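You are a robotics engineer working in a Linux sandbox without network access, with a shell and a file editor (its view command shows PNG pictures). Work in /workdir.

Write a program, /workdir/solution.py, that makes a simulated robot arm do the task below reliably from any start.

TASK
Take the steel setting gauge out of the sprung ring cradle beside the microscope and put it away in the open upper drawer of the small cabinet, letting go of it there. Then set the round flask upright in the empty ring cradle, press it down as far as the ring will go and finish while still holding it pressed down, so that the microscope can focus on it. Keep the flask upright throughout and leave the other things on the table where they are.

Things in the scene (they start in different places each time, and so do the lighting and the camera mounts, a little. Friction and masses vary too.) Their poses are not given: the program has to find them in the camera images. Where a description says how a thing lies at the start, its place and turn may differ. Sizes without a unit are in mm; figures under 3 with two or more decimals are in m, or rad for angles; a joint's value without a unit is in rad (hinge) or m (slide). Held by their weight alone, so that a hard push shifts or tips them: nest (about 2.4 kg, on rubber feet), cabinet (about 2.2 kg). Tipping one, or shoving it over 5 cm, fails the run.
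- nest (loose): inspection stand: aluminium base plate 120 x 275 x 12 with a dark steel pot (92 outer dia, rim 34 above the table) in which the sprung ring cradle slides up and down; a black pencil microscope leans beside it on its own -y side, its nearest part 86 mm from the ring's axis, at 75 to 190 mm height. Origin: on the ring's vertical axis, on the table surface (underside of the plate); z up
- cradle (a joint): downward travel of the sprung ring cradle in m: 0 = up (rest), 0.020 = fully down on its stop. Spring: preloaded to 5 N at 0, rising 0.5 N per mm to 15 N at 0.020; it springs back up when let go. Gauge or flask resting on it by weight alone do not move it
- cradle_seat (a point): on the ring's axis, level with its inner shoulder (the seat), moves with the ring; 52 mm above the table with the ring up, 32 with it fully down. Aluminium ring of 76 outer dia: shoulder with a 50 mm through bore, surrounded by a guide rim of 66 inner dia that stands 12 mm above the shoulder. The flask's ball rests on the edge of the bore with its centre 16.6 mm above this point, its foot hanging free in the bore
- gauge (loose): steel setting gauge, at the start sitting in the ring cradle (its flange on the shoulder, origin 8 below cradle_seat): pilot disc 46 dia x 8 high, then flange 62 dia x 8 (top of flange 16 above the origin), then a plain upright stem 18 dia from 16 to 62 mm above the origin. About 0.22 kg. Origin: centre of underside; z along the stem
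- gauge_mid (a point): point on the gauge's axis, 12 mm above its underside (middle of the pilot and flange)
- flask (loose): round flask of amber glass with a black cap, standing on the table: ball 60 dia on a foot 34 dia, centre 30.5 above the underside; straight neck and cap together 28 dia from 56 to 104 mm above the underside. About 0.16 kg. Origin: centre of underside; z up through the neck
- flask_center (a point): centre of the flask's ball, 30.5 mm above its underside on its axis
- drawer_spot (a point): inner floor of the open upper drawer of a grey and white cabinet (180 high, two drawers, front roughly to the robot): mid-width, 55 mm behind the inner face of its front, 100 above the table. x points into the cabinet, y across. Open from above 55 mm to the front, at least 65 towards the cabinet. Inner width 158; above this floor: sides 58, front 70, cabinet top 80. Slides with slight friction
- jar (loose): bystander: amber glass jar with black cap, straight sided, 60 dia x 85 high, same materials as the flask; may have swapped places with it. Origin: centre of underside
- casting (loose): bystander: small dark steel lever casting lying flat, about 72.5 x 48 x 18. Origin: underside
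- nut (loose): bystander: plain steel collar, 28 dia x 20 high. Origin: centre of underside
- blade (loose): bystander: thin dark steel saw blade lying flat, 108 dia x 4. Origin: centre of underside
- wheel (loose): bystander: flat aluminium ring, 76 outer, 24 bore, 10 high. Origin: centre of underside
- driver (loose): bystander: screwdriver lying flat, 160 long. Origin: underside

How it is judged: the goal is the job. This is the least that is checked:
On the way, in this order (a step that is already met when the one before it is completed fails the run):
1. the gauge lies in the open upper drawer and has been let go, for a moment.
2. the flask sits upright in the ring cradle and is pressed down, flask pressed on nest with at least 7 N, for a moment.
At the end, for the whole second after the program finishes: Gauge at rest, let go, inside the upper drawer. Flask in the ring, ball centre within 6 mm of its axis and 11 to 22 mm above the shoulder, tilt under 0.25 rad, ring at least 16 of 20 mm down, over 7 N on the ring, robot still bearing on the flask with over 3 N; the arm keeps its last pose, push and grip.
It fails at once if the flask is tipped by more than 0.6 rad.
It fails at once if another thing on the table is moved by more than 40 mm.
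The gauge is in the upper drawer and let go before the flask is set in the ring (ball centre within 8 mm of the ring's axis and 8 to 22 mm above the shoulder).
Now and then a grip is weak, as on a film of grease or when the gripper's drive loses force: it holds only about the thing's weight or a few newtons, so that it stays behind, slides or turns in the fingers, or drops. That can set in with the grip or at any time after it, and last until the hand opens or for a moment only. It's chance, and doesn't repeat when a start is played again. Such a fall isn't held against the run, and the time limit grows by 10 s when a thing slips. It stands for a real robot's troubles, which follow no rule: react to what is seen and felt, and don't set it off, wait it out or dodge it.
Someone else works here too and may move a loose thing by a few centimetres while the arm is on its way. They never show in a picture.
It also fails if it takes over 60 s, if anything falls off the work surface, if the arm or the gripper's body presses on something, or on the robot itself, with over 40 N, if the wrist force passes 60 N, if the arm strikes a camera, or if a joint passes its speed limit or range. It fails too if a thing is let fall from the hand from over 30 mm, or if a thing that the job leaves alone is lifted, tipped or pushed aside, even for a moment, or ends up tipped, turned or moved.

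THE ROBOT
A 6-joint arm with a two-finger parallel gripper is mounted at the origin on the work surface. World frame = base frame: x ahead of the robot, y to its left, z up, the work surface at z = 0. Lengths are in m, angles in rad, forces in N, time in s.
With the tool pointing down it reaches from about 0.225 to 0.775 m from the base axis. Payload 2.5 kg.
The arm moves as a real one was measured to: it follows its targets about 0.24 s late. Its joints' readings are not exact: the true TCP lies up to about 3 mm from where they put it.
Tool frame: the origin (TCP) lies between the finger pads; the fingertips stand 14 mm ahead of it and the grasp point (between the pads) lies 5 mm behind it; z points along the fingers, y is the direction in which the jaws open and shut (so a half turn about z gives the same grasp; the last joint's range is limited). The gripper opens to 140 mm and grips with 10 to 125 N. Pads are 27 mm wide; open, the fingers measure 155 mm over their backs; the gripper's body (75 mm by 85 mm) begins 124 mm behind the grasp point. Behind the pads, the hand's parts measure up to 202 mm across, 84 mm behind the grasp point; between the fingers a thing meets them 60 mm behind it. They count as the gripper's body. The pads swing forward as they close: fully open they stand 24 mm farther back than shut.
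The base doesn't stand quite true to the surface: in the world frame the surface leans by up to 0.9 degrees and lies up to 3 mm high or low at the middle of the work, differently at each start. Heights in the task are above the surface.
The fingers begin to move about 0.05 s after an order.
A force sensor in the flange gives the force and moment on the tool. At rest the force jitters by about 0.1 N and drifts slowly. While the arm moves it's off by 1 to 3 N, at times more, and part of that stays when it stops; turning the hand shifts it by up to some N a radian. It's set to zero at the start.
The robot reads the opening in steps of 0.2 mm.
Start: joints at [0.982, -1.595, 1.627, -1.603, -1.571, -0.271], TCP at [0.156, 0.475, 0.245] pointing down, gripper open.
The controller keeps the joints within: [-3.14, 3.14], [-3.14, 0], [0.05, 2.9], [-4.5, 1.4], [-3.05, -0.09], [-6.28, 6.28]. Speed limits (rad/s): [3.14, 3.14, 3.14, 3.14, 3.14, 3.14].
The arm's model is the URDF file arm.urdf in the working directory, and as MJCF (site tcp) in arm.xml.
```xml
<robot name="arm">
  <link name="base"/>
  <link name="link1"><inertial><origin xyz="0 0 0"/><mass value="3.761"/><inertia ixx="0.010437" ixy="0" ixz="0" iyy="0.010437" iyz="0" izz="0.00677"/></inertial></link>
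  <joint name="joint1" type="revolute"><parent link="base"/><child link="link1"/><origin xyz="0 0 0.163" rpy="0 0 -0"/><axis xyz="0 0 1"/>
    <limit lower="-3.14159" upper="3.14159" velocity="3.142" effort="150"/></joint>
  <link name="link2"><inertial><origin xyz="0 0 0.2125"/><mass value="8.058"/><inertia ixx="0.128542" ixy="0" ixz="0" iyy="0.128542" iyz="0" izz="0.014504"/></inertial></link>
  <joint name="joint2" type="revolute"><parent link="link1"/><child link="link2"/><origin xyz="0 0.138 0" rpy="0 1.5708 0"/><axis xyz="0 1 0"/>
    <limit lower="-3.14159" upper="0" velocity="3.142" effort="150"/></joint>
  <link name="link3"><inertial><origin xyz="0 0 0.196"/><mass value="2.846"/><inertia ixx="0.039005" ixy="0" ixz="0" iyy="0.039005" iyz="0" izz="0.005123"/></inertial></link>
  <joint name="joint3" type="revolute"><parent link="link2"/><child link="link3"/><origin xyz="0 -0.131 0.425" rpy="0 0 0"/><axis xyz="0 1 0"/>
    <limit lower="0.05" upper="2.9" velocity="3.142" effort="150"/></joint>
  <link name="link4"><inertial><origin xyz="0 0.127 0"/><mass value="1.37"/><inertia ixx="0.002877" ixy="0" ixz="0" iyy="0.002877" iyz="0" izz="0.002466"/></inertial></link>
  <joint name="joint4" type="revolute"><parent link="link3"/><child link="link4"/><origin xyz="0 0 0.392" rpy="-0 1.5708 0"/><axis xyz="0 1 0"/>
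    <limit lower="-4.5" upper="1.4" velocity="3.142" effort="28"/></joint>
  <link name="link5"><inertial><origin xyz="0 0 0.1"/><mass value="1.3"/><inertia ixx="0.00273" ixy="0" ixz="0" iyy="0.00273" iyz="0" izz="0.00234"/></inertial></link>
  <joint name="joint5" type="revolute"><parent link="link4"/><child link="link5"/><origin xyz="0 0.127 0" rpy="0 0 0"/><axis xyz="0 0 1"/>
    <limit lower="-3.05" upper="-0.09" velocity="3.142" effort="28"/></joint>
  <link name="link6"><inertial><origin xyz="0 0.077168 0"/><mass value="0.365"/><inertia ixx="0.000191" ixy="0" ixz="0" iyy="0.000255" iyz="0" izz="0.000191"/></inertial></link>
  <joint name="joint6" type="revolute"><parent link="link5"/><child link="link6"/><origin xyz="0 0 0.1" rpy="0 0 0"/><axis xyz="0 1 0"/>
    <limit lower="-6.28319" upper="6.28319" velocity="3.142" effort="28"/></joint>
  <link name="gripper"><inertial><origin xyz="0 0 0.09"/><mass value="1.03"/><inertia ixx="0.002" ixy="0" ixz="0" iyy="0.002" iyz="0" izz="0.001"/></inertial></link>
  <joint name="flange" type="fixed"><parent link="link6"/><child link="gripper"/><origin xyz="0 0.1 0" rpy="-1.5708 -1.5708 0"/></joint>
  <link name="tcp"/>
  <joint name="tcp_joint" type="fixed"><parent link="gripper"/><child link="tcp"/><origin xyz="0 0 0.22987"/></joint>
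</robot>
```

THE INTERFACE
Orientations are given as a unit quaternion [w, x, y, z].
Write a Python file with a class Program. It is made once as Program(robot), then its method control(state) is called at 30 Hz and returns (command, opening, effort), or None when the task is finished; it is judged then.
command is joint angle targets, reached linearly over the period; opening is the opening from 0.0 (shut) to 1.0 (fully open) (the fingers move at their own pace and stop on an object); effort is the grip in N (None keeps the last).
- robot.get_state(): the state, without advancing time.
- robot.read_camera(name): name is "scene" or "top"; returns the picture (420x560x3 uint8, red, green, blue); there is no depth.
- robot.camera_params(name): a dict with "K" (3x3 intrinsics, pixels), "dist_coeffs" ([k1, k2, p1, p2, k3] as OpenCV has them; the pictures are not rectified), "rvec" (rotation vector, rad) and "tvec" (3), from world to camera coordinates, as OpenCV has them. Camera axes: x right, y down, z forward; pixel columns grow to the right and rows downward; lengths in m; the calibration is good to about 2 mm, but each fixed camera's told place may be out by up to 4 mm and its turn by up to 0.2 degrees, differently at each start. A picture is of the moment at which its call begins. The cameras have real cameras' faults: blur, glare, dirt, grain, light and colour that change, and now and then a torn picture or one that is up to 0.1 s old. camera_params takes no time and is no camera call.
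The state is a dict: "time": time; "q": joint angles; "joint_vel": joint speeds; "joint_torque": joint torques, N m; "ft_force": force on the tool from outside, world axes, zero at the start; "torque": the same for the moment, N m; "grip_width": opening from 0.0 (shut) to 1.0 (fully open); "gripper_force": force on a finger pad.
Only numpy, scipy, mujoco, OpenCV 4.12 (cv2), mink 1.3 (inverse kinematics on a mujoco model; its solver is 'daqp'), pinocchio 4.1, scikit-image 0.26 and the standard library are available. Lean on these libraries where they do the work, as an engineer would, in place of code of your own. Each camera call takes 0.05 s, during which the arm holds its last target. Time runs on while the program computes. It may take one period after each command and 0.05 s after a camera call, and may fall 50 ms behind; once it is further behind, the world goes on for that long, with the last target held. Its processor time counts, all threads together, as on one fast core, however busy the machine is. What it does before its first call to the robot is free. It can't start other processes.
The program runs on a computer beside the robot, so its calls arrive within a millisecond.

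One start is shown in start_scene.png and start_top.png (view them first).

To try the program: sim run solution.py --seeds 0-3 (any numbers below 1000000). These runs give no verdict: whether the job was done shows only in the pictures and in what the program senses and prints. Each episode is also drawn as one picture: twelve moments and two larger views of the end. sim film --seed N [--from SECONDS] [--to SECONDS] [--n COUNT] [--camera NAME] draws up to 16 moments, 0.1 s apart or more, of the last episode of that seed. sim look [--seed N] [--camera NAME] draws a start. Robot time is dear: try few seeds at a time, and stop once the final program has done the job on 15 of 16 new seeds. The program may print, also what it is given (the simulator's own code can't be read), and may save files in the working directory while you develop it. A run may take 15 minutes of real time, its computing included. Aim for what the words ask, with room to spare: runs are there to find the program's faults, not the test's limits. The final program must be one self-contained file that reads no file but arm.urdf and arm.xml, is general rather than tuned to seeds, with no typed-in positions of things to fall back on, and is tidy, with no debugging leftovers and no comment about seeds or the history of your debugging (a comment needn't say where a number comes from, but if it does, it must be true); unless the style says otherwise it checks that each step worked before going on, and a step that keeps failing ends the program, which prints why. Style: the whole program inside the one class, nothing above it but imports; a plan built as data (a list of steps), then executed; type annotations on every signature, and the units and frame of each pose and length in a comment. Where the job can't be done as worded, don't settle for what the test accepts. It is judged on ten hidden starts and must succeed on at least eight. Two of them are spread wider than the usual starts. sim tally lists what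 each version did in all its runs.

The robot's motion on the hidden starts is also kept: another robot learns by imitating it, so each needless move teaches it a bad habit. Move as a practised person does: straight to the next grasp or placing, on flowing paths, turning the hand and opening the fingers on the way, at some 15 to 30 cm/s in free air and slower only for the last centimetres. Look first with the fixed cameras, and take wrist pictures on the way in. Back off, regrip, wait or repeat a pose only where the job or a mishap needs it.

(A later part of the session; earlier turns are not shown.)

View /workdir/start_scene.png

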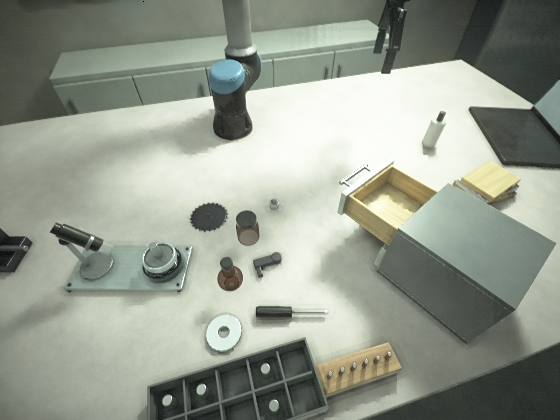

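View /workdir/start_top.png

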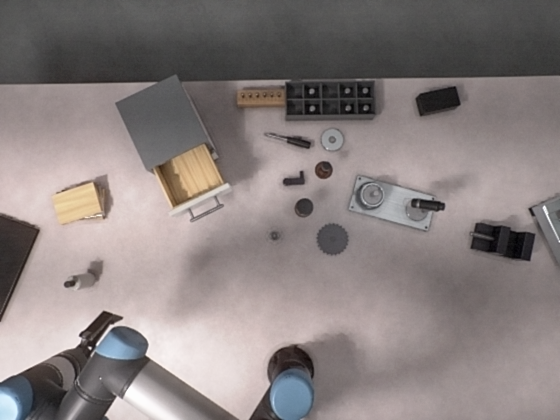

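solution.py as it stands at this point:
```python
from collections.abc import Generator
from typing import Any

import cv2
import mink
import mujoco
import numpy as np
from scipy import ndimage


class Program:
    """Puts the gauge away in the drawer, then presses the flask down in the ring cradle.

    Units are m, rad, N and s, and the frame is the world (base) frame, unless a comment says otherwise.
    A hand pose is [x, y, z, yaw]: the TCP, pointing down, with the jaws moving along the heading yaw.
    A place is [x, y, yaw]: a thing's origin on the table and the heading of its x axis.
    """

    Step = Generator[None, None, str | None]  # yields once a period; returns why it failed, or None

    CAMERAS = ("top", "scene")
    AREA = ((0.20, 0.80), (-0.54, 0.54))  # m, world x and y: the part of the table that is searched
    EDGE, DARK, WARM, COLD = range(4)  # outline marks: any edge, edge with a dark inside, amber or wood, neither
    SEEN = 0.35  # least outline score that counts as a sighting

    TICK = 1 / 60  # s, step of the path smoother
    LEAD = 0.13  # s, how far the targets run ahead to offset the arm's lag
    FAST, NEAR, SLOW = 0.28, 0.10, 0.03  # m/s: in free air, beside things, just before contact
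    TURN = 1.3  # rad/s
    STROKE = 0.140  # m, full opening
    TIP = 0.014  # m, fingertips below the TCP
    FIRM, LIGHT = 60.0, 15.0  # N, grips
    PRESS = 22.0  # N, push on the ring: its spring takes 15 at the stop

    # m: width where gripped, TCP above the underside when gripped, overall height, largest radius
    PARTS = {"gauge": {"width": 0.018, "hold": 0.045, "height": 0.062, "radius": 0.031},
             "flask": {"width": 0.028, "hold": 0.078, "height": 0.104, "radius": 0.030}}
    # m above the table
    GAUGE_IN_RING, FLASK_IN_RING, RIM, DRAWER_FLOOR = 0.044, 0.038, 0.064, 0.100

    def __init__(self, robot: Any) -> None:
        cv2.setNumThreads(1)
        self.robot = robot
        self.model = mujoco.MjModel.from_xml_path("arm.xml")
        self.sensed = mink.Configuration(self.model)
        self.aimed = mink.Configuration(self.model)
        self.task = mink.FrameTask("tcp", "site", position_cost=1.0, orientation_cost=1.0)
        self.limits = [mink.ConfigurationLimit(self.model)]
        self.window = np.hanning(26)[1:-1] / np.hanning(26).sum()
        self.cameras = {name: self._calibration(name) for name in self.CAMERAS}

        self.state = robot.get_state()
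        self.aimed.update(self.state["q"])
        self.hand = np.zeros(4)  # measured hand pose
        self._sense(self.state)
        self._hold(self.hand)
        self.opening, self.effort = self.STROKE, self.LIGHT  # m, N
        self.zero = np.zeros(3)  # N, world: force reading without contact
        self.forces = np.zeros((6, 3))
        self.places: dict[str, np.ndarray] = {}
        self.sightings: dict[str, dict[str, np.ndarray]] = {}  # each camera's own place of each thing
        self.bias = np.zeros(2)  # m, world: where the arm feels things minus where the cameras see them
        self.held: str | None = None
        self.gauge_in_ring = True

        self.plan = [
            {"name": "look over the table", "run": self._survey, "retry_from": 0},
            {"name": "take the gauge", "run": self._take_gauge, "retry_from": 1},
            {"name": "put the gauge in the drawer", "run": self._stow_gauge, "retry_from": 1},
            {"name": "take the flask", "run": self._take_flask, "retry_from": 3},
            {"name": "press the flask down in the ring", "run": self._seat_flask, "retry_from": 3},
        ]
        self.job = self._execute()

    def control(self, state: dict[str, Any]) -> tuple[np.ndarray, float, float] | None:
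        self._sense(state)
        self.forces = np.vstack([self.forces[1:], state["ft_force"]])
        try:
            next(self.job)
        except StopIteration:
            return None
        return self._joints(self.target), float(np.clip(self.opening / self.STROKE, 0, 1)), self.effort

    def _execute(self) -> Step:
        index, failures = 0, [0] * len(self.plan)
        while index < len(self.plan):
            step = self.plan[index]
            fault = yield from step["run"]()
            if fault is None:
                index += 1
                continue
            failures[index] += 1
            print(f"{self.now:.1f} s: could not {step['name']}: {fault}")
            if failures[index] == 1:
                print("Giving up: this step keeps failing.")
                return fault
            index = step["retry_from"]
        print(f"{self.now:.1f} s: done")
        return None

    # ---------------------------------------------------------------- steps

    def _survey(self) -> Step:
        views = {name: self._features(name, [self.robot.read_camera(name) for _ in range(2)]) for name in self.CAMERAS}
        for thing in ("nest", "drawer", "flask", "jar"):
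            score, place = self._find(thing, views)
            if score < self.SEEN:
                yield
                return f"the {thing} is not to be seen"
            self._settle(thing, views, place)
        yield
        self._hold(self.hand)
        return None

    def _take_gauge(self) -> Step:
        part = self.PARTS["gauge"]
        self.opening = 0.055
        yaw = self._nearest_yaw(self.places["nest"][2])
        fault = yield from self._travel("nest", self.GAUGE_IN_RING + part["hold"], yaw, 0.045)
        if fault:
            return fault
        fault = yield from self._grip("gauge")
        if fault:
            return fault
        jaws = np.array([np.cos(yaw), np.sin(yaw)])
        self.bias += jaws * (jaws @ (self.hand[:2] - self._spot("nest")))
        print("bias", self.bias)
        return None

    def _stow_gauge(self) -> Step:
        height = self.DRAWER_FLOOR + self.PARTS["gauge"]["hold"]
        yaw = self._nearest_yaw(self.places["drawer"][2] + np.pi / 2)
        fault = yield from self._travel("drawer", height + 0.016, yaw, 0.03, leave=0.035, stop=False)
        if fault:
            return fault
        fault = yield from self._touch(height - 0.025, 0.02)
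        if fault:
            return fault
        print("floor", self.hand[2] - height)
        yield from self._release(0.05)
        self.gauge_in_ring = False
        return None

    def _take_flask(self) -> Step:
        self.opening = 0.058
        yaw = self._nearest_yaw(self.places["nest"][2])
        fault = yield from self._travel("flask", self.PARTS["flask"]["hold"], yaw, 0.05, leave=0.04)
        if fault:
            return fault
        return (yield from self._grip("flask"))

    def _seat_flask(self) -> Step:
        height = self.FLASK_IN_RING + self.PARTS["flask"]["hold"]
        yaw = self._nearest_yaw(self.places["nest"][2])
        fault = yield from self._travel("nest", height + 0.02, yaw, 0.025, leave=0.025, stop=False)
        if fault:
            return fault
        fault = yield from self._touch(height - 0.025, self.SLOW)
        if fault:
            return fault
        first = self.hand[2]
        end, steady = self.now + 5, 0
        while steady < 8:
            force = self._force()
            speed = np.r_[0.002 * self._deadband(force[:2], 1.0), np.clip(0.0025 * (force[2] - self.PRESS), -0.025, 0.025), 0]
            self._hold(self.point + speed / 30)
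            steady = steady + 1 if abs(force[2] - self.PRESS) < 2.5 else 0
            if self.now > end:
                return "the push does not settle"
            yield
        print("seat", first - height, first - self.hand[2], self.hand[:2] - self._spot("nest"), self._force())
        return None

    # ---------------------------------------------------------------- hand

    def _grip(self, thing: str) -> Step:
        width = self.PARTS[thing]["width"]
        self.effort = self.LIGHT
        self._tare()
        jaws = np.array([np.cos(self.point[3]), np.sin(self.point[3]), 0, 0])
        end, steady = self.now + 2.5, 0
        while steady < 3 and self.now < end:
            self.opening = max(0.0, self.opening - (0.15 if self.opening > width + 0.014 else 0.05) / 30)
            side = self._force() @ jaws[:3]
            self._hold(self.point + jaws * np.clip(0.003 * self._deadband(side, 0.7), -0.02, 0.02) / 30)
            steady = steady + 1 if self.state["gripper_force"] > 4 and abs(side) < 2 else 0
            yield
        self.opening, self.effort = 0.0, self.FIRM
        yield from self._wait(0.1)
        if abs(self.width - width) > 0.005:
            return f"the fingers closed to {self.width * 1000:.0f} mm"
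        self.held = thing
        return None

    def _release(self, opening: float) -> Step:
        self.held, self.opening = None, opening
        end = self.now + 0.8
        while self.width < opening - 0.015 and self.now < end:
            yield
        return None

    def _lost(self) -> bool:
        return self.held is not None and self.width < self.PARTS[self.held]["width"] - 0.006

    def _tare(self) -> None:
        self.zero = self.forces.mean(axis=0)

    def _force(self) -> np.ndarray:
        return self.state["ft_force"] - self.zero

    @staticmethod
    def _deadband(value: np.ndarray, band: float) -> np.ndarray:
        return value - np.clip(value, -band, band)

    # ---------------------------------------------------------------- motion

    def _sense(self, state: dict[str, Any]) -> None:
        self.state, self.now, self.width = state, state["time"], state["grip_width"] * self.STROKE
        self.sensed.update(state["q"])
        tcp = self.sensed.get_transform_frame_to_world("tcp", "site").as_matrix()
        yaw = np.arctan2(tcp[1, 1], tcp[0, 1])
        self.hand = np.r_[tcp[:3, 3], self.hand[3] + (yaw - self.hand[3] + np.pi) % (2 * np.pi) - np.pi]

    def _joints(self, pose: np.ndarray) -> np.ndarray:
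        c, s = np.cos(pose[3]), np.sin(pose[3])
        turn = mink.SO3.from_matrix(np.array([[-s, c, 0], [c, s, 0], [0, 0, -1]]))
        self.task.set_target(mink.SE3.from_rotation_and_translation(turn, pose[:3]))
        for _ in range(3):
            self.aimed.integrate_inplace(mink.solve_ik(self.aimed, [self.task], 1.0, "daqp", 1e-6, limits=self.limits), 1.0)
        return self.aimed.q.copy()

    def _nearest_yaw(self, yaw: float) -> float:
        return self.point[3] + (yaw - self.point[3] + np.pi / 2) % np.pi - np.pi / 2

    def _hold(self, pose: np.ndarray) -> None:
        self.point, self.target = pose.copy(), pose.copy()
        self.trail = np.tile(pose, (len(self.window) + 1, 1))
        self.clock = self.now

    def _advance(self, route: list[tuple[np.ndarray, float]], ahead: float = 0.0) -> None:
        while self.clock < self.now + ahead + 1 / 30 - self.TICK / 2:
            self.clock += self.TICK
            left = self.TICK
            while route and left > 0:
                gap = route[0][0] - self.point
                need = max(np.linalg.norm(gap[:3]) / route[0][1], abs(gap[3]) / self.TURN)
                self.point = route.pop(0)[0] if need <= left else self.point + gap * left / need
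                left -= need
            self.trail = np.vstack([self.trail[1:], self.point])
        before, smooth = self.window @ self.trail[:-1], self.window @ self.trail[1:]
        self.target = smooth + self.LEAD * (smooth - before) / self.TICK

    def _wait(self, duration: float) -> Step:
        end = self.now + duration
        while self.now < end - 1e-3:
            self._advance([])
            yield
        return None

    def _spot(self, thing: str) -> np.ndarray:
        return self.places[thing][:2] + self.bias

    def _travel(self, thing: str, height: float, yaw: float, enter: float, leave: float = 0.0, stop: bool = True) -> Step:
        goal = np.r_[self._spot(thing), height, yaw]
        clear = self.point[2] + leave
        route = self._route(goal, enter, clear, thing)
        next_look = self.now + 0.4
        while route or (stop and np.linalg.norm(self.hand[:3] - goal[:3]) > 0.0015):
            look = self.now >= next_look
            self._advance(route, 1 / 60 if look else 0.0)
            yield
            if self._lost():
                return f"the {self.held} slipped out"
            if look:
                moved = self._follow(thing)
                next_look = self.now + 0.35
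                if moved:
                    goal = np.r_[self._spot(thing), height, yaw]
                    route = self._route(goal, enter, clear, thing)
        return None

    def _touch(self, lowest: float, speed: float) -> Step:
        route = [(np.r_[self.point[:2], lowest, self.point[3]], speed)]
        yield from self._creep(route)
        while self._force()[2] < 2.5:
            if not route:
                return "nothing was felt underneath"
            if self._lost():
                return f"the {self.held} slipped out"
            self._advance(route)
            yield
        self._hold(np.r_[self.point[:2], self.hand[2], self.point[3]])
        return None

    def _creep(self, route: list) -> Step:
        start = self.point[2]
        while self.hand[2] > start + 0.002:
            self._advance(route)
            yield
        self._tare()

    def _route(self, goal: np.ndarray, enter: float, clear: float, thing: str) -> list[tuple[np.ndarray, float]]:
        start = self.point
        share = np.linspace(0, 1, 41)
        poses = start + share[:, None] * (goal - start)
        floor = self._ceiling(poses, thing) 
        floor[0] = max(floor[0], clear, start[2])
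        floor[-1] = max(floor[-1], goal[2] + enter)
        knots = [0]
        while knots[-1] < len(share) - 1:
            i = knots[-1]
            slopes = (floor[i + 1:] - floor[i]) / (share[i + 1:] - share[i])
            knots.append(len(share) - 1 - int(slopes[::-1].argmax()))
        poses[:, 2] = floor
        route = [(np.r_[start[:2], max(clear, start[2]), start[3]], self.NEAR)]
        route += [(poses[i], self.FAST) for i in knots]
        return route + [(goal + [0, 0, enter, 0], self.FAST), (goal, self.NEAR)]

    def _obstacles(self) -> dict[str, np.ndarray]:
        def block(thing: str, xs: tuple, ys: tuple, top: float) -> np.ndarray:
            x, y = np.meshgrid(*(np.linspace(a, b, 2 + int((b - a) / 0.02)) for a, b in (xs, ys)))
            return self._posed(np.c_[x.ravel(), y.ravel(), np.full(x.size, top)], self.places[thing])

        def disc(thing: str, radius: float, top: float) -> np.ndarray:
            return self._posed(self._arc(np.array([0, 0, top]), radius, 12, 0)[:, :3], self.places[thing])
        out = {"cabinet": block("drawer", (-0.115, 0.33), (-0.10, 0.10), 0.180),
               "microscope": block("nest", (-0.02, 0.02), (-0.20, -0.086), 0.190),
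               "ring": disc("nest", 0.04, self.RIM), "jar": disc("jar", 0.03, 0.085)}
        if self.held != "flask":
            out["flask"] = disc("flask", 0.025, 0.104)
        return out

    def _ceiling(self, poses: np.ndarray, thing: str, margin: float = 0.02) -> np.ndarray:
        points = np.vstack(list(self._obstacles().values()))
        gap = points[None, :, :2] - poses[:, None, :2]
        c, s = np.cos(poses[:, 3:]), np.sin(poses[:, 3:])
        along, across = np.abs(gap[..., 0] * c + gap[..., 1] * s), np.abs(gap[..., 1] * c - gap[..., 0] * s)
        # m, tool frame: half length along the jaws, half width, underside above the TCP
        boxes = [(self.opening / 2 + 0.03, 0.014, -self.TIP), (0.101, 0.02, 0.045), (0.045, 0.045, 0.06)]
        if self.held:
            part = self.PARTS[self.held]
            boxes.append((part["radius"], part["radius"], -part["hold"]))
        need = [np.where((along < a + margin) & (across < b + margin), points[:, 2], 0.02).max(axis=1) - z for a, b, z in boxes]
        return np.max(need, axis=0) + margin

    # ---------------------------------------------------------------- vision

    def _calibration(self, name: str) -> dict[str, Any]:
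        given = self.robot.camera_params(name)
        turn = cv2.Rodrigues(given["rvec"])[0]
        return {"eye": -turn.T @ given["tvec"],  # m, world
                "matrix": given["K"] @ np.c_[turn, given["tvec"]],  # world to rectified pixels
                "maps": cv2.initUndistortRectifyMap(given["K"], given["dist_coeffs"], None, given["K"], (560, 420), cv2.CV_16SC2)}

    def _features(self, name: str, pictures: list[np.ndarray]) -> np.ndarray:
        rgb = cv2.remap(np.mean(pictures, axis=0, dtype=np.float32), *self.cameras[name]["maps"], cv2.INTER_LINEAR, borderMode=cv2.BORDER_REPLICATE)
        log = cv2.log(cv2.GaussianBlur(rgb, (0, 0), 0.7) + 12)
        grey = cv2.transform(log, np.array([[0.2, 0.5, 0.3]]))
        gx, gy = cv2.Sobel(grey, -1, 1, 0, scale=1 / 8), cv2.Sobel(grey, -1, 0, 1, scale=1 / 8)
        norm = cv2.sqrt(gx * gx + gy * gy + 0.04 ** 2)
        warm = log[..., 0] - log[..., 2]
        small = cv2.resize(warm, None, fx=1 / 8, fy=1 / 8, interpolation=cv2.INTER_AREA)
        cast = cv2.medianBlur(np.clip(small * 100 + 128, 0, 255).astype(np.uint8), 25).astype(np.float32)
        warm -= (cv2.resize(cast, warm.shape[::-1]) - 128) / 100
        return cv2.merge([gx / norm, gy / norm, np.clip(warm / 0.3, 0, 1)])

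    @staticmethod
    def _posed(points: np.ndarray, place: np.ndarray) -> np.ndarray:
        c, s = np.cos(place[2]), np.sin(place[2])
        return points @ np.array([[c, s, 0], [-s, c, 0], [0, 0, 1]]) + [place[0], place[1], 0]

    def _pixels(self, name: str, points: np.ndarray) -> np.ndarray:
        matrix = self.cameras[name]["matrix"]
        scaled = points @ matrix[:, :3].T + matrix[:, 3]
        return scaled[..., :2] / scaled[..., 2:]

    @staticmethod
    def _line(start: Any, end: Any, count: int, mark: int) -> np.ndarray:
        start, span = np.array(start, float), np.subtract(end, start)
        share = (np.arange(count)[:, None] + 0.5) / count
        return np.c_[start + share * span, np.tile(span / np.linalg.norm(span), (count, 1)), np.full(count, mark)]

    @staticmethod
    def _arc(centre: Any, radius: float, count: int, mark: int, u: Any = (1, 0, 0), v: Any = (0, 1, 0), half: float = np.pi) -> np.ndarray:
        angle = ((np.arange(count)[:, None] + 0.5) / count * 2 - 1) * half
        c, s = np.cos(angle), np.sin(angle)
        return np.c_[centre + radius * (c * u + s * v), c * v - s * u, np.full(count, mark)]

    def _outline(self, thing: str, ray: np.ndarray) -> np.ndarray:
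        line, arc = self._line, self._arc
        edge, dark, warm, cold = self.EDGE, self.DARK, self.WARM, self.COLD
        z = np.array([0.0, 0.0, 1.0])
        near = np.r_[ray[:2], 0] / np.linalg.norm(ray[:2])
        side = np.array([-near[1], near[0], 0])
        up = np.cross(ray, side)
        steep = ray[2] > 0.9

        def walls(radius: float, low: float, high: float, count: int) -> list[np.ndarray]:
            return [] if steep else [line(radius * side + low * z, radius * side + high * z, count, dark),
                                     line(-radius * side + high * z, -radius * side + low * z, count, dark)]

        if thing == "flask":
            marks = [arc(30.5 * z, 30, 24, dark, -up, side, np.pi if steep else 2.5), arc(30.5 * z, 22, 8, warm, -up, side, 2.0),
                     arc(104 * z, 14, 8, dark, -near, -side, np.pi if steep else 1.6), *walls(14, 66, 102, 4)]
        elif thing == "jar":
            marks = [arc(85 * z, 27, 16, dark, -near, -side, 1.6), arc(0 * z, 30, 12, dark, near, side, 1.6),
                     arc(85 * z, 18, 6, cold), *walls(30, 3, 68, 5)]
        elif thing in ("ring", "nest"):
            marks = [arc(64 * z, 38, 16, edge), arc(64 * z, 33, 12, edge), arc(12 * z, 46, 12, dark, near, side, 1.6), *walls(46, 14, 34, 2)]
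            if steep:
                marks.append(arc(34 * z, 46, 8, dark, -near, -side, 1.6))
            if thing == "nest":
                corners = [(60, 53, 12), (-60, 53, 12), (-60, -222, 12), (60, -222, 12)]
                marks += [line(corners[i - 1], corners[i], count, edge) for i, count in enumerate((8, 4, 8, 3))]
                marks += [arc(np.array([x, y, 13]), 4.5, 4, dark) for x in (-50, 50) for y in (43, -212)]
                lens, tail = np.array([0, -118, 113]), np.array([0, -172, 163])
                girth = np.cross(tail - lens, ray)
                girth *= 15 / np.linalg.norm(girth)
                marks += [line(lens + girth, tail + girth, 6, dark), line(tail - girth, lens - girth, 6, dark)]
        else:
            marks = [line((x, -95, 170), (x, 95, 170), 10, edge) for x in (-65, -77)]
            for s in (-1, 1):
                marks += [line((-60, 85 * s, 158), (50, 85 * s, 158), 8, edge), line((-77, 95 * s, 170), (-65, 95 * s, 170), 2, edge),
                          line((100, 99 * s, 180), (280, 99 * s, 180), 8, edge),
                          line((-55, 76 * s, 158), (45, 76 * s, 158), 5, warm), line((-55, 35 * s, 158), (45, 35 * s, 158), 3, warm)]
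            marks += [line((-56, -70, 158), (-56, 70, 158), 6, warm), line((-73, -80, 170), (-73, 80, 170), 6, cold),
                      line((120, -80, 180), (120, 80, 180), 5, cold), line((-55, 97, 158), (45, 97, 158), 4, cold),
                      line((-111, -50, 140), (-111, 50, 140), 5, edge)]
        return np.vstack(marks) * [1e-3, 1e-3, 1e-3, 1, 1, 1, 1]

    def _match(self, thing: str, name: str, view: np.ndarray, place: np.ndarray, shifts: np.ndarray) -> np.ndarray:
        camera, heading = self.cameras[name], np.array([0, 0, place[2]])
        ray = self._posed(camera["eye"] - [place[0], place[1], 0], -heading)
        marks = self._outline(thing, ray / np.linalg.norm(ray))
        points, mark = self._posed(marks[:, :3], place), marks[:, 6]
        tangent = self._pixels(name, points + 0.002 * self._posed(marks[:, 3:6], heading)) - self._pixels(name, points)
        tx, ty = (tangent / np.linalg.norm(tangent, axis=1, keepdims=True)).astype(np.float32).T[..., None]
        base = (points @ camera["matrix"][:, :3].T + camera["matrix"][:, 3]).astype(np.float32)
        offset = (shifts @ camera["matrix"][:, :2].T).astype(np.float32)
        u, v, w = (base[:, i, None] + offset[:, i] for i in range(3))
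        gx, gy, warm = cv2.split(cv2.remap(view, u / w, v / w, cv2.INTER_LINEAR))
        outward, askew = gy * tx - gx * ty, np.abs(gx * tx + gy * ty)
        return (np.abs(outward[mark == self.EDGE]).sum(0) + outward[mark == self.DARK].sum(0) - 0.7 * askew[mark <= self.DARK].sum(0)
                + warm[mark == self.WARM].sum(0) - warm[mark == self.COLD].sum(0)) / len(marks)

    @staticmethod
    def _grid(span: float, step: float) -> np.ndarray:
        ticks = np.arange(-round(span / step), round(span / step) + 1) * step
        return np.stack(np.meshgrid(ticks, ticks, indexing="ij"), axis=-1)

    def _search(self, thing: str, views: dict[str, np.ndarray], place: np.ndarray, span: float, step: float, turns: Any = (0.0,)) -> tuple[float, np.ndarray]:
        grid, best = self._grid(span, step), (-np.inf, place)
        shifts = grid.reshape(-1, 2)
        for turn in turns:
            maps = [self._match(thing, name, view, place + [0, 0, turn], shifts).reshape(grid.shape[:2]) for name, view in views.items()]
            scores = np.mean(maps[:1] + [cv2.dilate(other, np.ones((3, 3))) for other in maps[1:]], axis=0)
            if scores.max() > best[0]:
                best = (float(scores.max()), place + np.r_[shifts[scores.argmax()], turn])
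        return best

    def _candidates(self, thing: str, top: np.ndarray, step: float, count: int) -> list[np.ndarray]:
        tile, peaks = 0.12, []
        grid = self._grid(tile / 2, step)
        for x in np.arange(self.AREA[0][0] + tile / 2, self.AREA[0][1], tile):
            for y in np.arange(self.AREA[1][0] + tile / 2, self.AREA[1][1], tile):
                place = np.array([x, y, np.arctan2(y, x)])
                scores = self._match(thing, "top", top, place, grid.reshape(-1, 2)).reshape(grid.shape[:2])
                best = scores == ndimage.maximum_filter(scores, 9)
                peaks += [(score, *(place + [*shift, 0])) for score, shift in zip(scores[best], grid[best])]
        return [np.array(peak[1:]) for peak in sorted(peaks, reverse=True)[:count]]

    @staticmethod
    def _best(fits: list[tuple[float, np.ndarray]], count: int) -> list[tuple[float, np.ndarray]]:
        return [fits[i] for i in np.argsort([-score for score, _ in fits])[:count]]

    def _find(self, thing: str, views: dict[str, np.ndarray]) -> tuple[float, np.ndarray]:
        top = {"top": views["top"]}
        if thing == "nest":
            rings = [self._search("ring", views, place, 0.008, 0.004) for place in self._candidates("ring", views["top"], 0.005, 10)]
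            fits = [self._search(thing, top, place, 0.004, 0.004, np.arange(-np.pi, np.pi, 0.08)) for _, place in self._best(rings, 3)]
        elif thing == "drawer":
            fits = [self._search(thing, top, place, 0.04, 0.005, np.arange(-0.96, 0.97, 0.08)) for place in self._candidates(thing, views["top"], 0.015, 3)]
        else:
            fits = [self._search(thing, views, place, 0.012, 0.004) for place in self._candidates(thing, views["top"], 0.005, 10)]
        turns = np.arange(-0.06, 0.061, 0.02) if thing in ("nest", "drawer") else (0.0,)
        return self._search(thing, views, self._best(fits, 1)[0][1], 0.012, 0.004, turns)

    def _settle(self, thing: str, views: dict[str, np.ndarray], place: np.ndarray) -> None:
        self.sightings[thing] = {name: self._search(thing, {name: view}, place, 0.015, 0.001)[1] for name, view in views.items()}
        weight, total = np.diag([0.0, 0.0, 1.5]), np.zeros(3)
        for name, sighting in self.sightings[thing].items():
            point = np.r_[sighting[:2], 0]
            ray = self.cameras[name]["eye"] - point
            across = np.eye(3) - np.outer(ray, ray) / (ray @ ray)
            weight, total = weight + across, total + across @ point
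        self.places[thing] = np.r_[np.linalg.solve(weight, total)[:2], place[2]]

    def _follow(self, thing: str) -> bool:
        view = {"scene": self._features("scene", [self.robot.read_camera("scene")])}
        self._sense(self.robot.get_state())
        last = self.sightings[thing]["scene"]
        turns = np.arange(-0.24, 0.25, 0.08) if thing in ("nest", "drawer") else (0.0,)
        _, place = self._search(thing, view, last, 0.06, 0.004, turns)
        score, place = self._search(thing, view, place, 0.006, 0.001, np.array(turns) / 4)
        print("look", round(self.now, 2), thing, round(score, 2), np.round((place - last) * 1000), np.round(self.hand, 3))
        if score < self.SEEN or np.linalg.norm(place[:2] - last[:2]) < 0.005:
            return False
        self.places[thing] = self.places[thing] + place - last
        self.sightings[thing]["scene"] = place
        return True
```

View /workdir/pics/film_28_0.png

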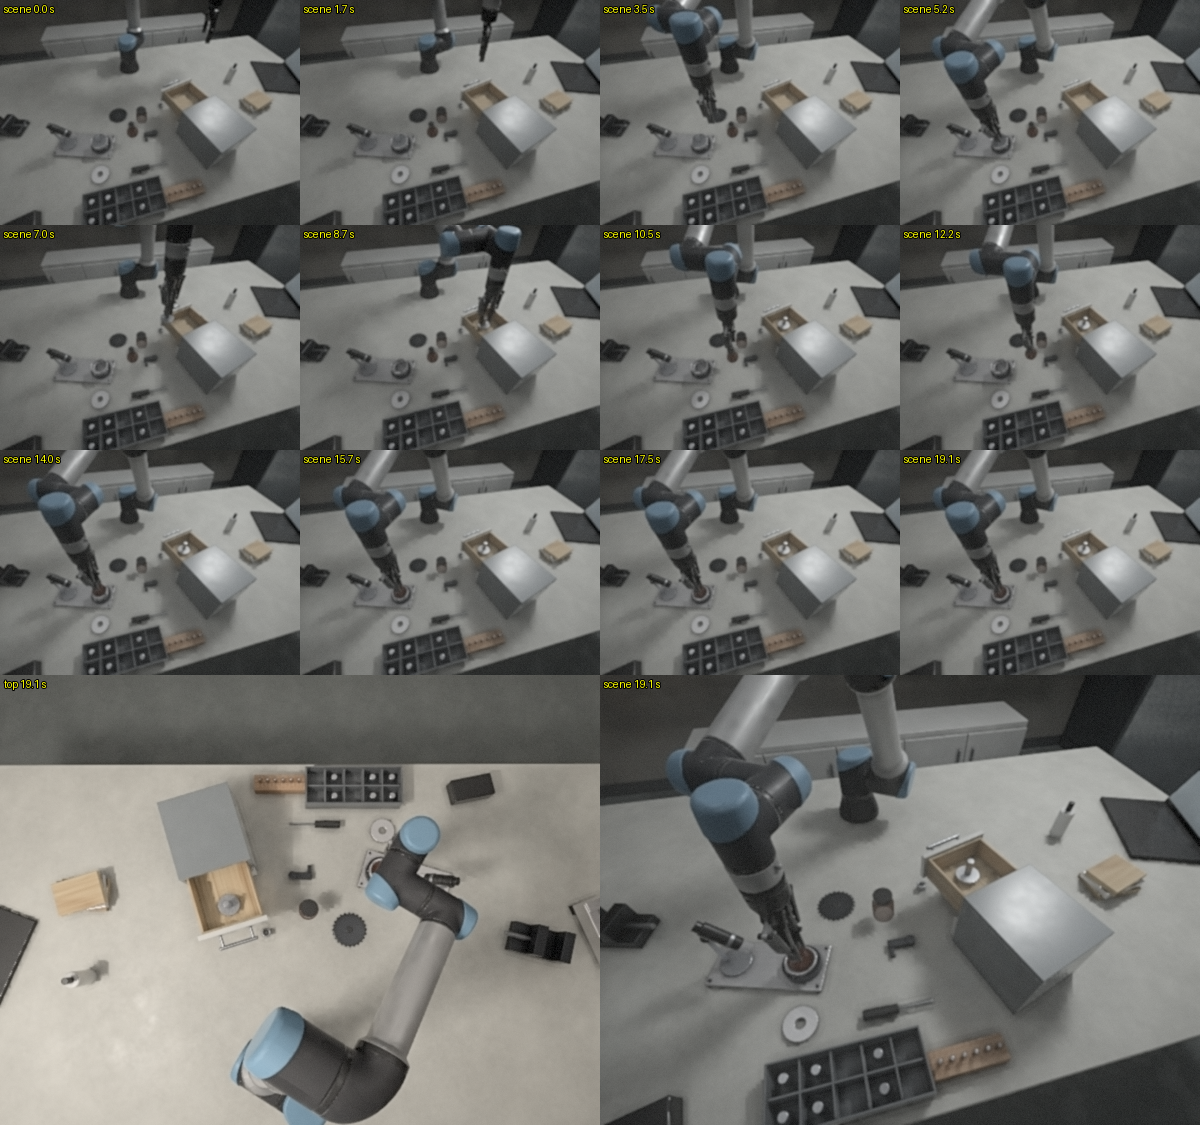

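```bash
cd /workdir; python - <<'E'
s=open('solution.py').read()
a=s.index('        fault = yield from self._touch(height - 0.025, self.SLOW)');b=s.index('    # ---------------------------------------------------------------- hand')
s=s[:a]+'''        fault = yield from self._touch(height - 0.025, self.SLOW, halt=False)
        if fault:
            return fault
        first = self.hand[2]
        self._hold(np.r_[self.point[:2], self.hand[2] - 0.002, self.point[3]])
        end, steady, down = self.now + 6, 0, False
        while steady < 6:
            force = self._force()
            down = down or force[2] > 18.5
            sink = 0.00008 * (self.PRESS - force[2]) if down else np.clip(0.006 * (14.5 - force[2]), 0.003, self.SLOW)
            self._drift(np.r_[(0.0002 if down else 0.0006) * self._deadband(force[:2], 1.5), -sink, 0])
            steady = steady + 1 if abs(force[2] - self.PRESS) < 3 else 0
            if self.now > end:
                return "the push does not settle"
            yield
        print("seat", first - height, first - self.hand[2], self.hand[:2] - self._spot("nest"), self._force())
        return None

'''+s[b:]
s=s.replace('''    def _wait(self''','''    def _drift(self, velocity: np.ndarray) -> None:
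        self._hold(self.point + velocity / 30)
        self.target = self.point + self.LEAD * velocity

    def _wait(self''')
s=s.replace("self._hold(self.point + jaws * np.clip(0.003 * self._deadband(side, 0.7), -0.02, 0.02) / 30)","self._drift(jaws * np.clip(0.001 * self._deadband(side, 0.7), -0.015, 0.015))")
s=s.replace("speed: float) -> Step:\n        route = [(np.r_[self.point[:2], lowest","speed: float, halt: bool = True) -> Step:\n        route = [(np.r_[self.point[:2], lowest")
s=s.replace('''        self._hold(np.r_[self.point[:2], self.hand[2], self.point[3]])
        return None''','''        if halt:
            self._hold(np.r_[self.point[:2], self.hand[2], self.point[3]])
        return None''')
s=s.replace('''self.PARTS["flask"]["hold"], yaw, 0.05, leave=0.04)
        if fault:
            return fault
''','''self.PARTS["flask"]["hold"] + 0.012, yaw, 0.045, leave=0.04, stop=False)
        if fault:
            return fault
        while self.hand[2] > 0.105:
            self._advance([])
            yield
        self.opening = 0.033
        fault = yield from self._touch(self.PARTS["flask"]["hold"] - 0.016, 0.02)
        print("ball", self.hand[2], fault)
''').replace('"hold": 0.078','"hold": 0.071')
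s=s.replace('''        self.opening, self.effort = 0.0, self.FIRM
        yield from self._wait(0.1)
''','''        self.opening, self.effort = 0.0, self.FIRM
''')
s=s.replace('''        print("look",''','''        if score < 0.45 or np.linalg.norm(place[:2] - last[:2]) > 0.003: print("look",''')
s=s.replace("self.width < opening - 0.015","self.width < opening - 0.028")
open('solution.py','w').write(s)
w=open('wrap.txt').read()
w=w.replace("""        if out is None or int(st['time']*30)%150==149:
            if out is None: _pk""","""        if out is None:
            nm=_tm.time_ns()+int(abs(s.robot.camera_params('top')['tvec'][0])*1e9); print('FILE',nm); L=np.array(s.log)
            h=(L[:,10]==0)&(L[:,9]>.01); wk=h&(L[:,11]<54); wk=wk&np.roll(h,3)
            if wk.any(): print('WEAK', np.round(L[wk&~np.roll(wk,1),0],2), np.round(L[wk&~np.roll(wk,-1),0],2), L[wk,11].min())
            _pk""").replace("%_tm.time_ns(),'wb'","%nm,'wb'")
open('wrap.txt','w').write(w)
E
cat > dev.sh <<'E'
#!/bin/bash
cd /workdir; cat solution.py $EXTRA wrap.txt > dev.py
sim run dev.py --seeds $1 > out.txt 2>&1
awk '/^seed [0-9]+: /{s=$2;sub(":","",s)} /FILE/{system("mv data/last_"$2".pk data/r"s".pk");next} {sub("peaks .*limit\\):","");print}' out.txt
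E
time ./dev.sh 0-7
```

```text
seed 0: ran (17.17 s, 0.29 s of it while the program computed)
   {'wrist_N': 21.81, 'joint_speed': 0.46}
  printed:
    bias [-7.59243062e-06  2.27333974e-06]
    floor 0.0037414981379070567
    ball 0.06905874315782032 None
    seat -0.00035935753380764157 0.023118208203742913 [-0.00071586 -0.00169018] [-3.22854901 -0.42166229 20.69616577]
    15.9 s: done
seed 1: ran (6.61 s, 0.29 s of it while the program computed)
   {'wrist_N': 2.57, 'joint_speed': 0.3}
  printed:
    bias [-4.93697180e-05 -1.35159772e-05]
    5.3 s: could not put the gauge in the drawer: the gauge slipped out
    Giving up: this step keeps failing.
    WEAK [4.89] [5.28] 0.0
seed 2: ran (19.06 s, 0.31 s of it while the program computed)
   {'wrist_N': 19.39, 'joint_speed': 0.32}; upsets: ['flask was moved 19 mm at 3.3 s']
  printed:
    bias [-0.00122076  0.00030602]
    look 5.86 drawer 0.66 [4. 0. 0.] [ 0.555 -0.301  0.111 -0.246]
    look 7.21 drawer 0.67 [4. 0. 0.] [ 0.578  0.025  0.21  -0.725]
    look 8.11 drawer 0.59 [4. 1. 0.] [ 0.595  0.272  0.245 -1.089]
    look 8.56 drawer 0.55 [  2.   3. -20.] [ 0.6    0.365  0.213 -1.223]
    floor 0.007144598154338877
    look 9.97 flask 0.91 [16. -9.  0.] [ 0.6    0.365  0.182 -1.225]
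    ball 0.06622164410848891 None
    look 14.53 nest 0.45 [0. 0. 0.] [ 0.59  -0.221  0.151 -0.245]
    seat -0.0012728410463042905 0.02617710641879109 [-0.00322781 -0.00403293] [-3.40101896 -0.82672126 20.59044998]
    17.8 s: done
    WEAK [5.38] [5.38] 15.61449185013771
seed 3: ran (17.87 s, 0.32 s of it while the program computed)
   {'wrist_N': 25.6, 'joint_speed': 0.46}; upsets: ['cabinet was moved 25 mm at 7.3 s']
  printed:
    bias [-1.35804755e-03 -7.48920947e-05]
    floor 0.004426029520626956
    look 10.77 flask 0.86 [-3.  0.  0.] [ 0.443 -0.103  0.108  0.056]
    ball 0.063609643369966 None
    seat -0.0032414380453303915 0.025112753219440342 [-0.00177515 -0.00358638] [-3.37311164 -0.27126216 21.28413305]
    16.6 s: done
    WEAK [4.9] [4.9] 15.845636129379272
seed 4: ran (17.91 s, 0.33 s of it while the program computed)
   {'wrist_N': 20.43, 'joint_speed': 0.33}
  printed:
    bias [ 0.00140938 -0.00035854]
    floor -0.001624081150277179
    ball 0.06956805145093686 None
    seat 0.0028403989912899053 0.023430346129404866 [ 2.28989208e-03 -9.71164638e-05] [-1.77281503  2.9736686  21.09959004]
    16.6 s: done
seed 5: ran (16.52 s, 0.29 s of it while the program computed)
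   {'wrist_N': 19.68, 'joint_speed': 0.58}
  printed:
    bias [-2.02686561e-05  2.38514144e-06]
    floor 0.005193591321243252
    ball 0.066852458001192 None
    seat -0.004284873511178289 0.02255861940641471 [-0.00101941 -0.00118692] [-3.9061553   0.17794961 21.46538442]
    15.2 s: done
seed 6: ran (17.94 s, 0.31 s of it while the program computed)
   {'wrist_N': 20.38, 'joint_speed': 0.55}
  printed:
    bias [-1.10663831e-04  7.86216543e-06]
    floor 0.0022391697765730134
    ball 0.0696254988332578 None
    seat 0.0007105586392153196 0.0236336815214766 [-0.00232139 -0.0016868 ] [-3.23041321 -0.46686034 20.35193691]
    16.6 s: done
seed 7: ran (18.19 s, 0.31 s of it while the program computed)
   {'wrist_N': 18.64, 'joint_speed': 0.47}
  printed:
    bias [-1.17412300e-05  2.02666053e-06]
    floor 0.005685988808673409
    ball 0.06832236884885526 None
    seat 0.0026773337719561696 0.023706117809167038 [-0.00097378 -0.00219351] [-3.07885448 -0.34625735 20.01845168]
    16.9 s: done
    WEAK [13.16] [13.24] 15.436080023646355
seed 0 drawn, picture: /workdir/pics/film_36_0.png
seed 1 drawn, picture: /workdir/pics/film_36_1.png
seed 2 drawn, picture: /workdir/pics/film_36_2.png
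seed 3 drawn, picture: /workdir/pics/film_36_3.png
seed 4 drawn, picture: /workdir/pics/film_36_4.png
seed 5 drawn, picture: /workdir/pics/film_36_5.png
seed 6 drawn, picture: /workdir/pics/film_36_6.png
seed 7 drawn, picture: /workdir/pics/film_36_7.png
8 run

real	1m11.253s
user	0m0.047s
sys	0m0.032s
```

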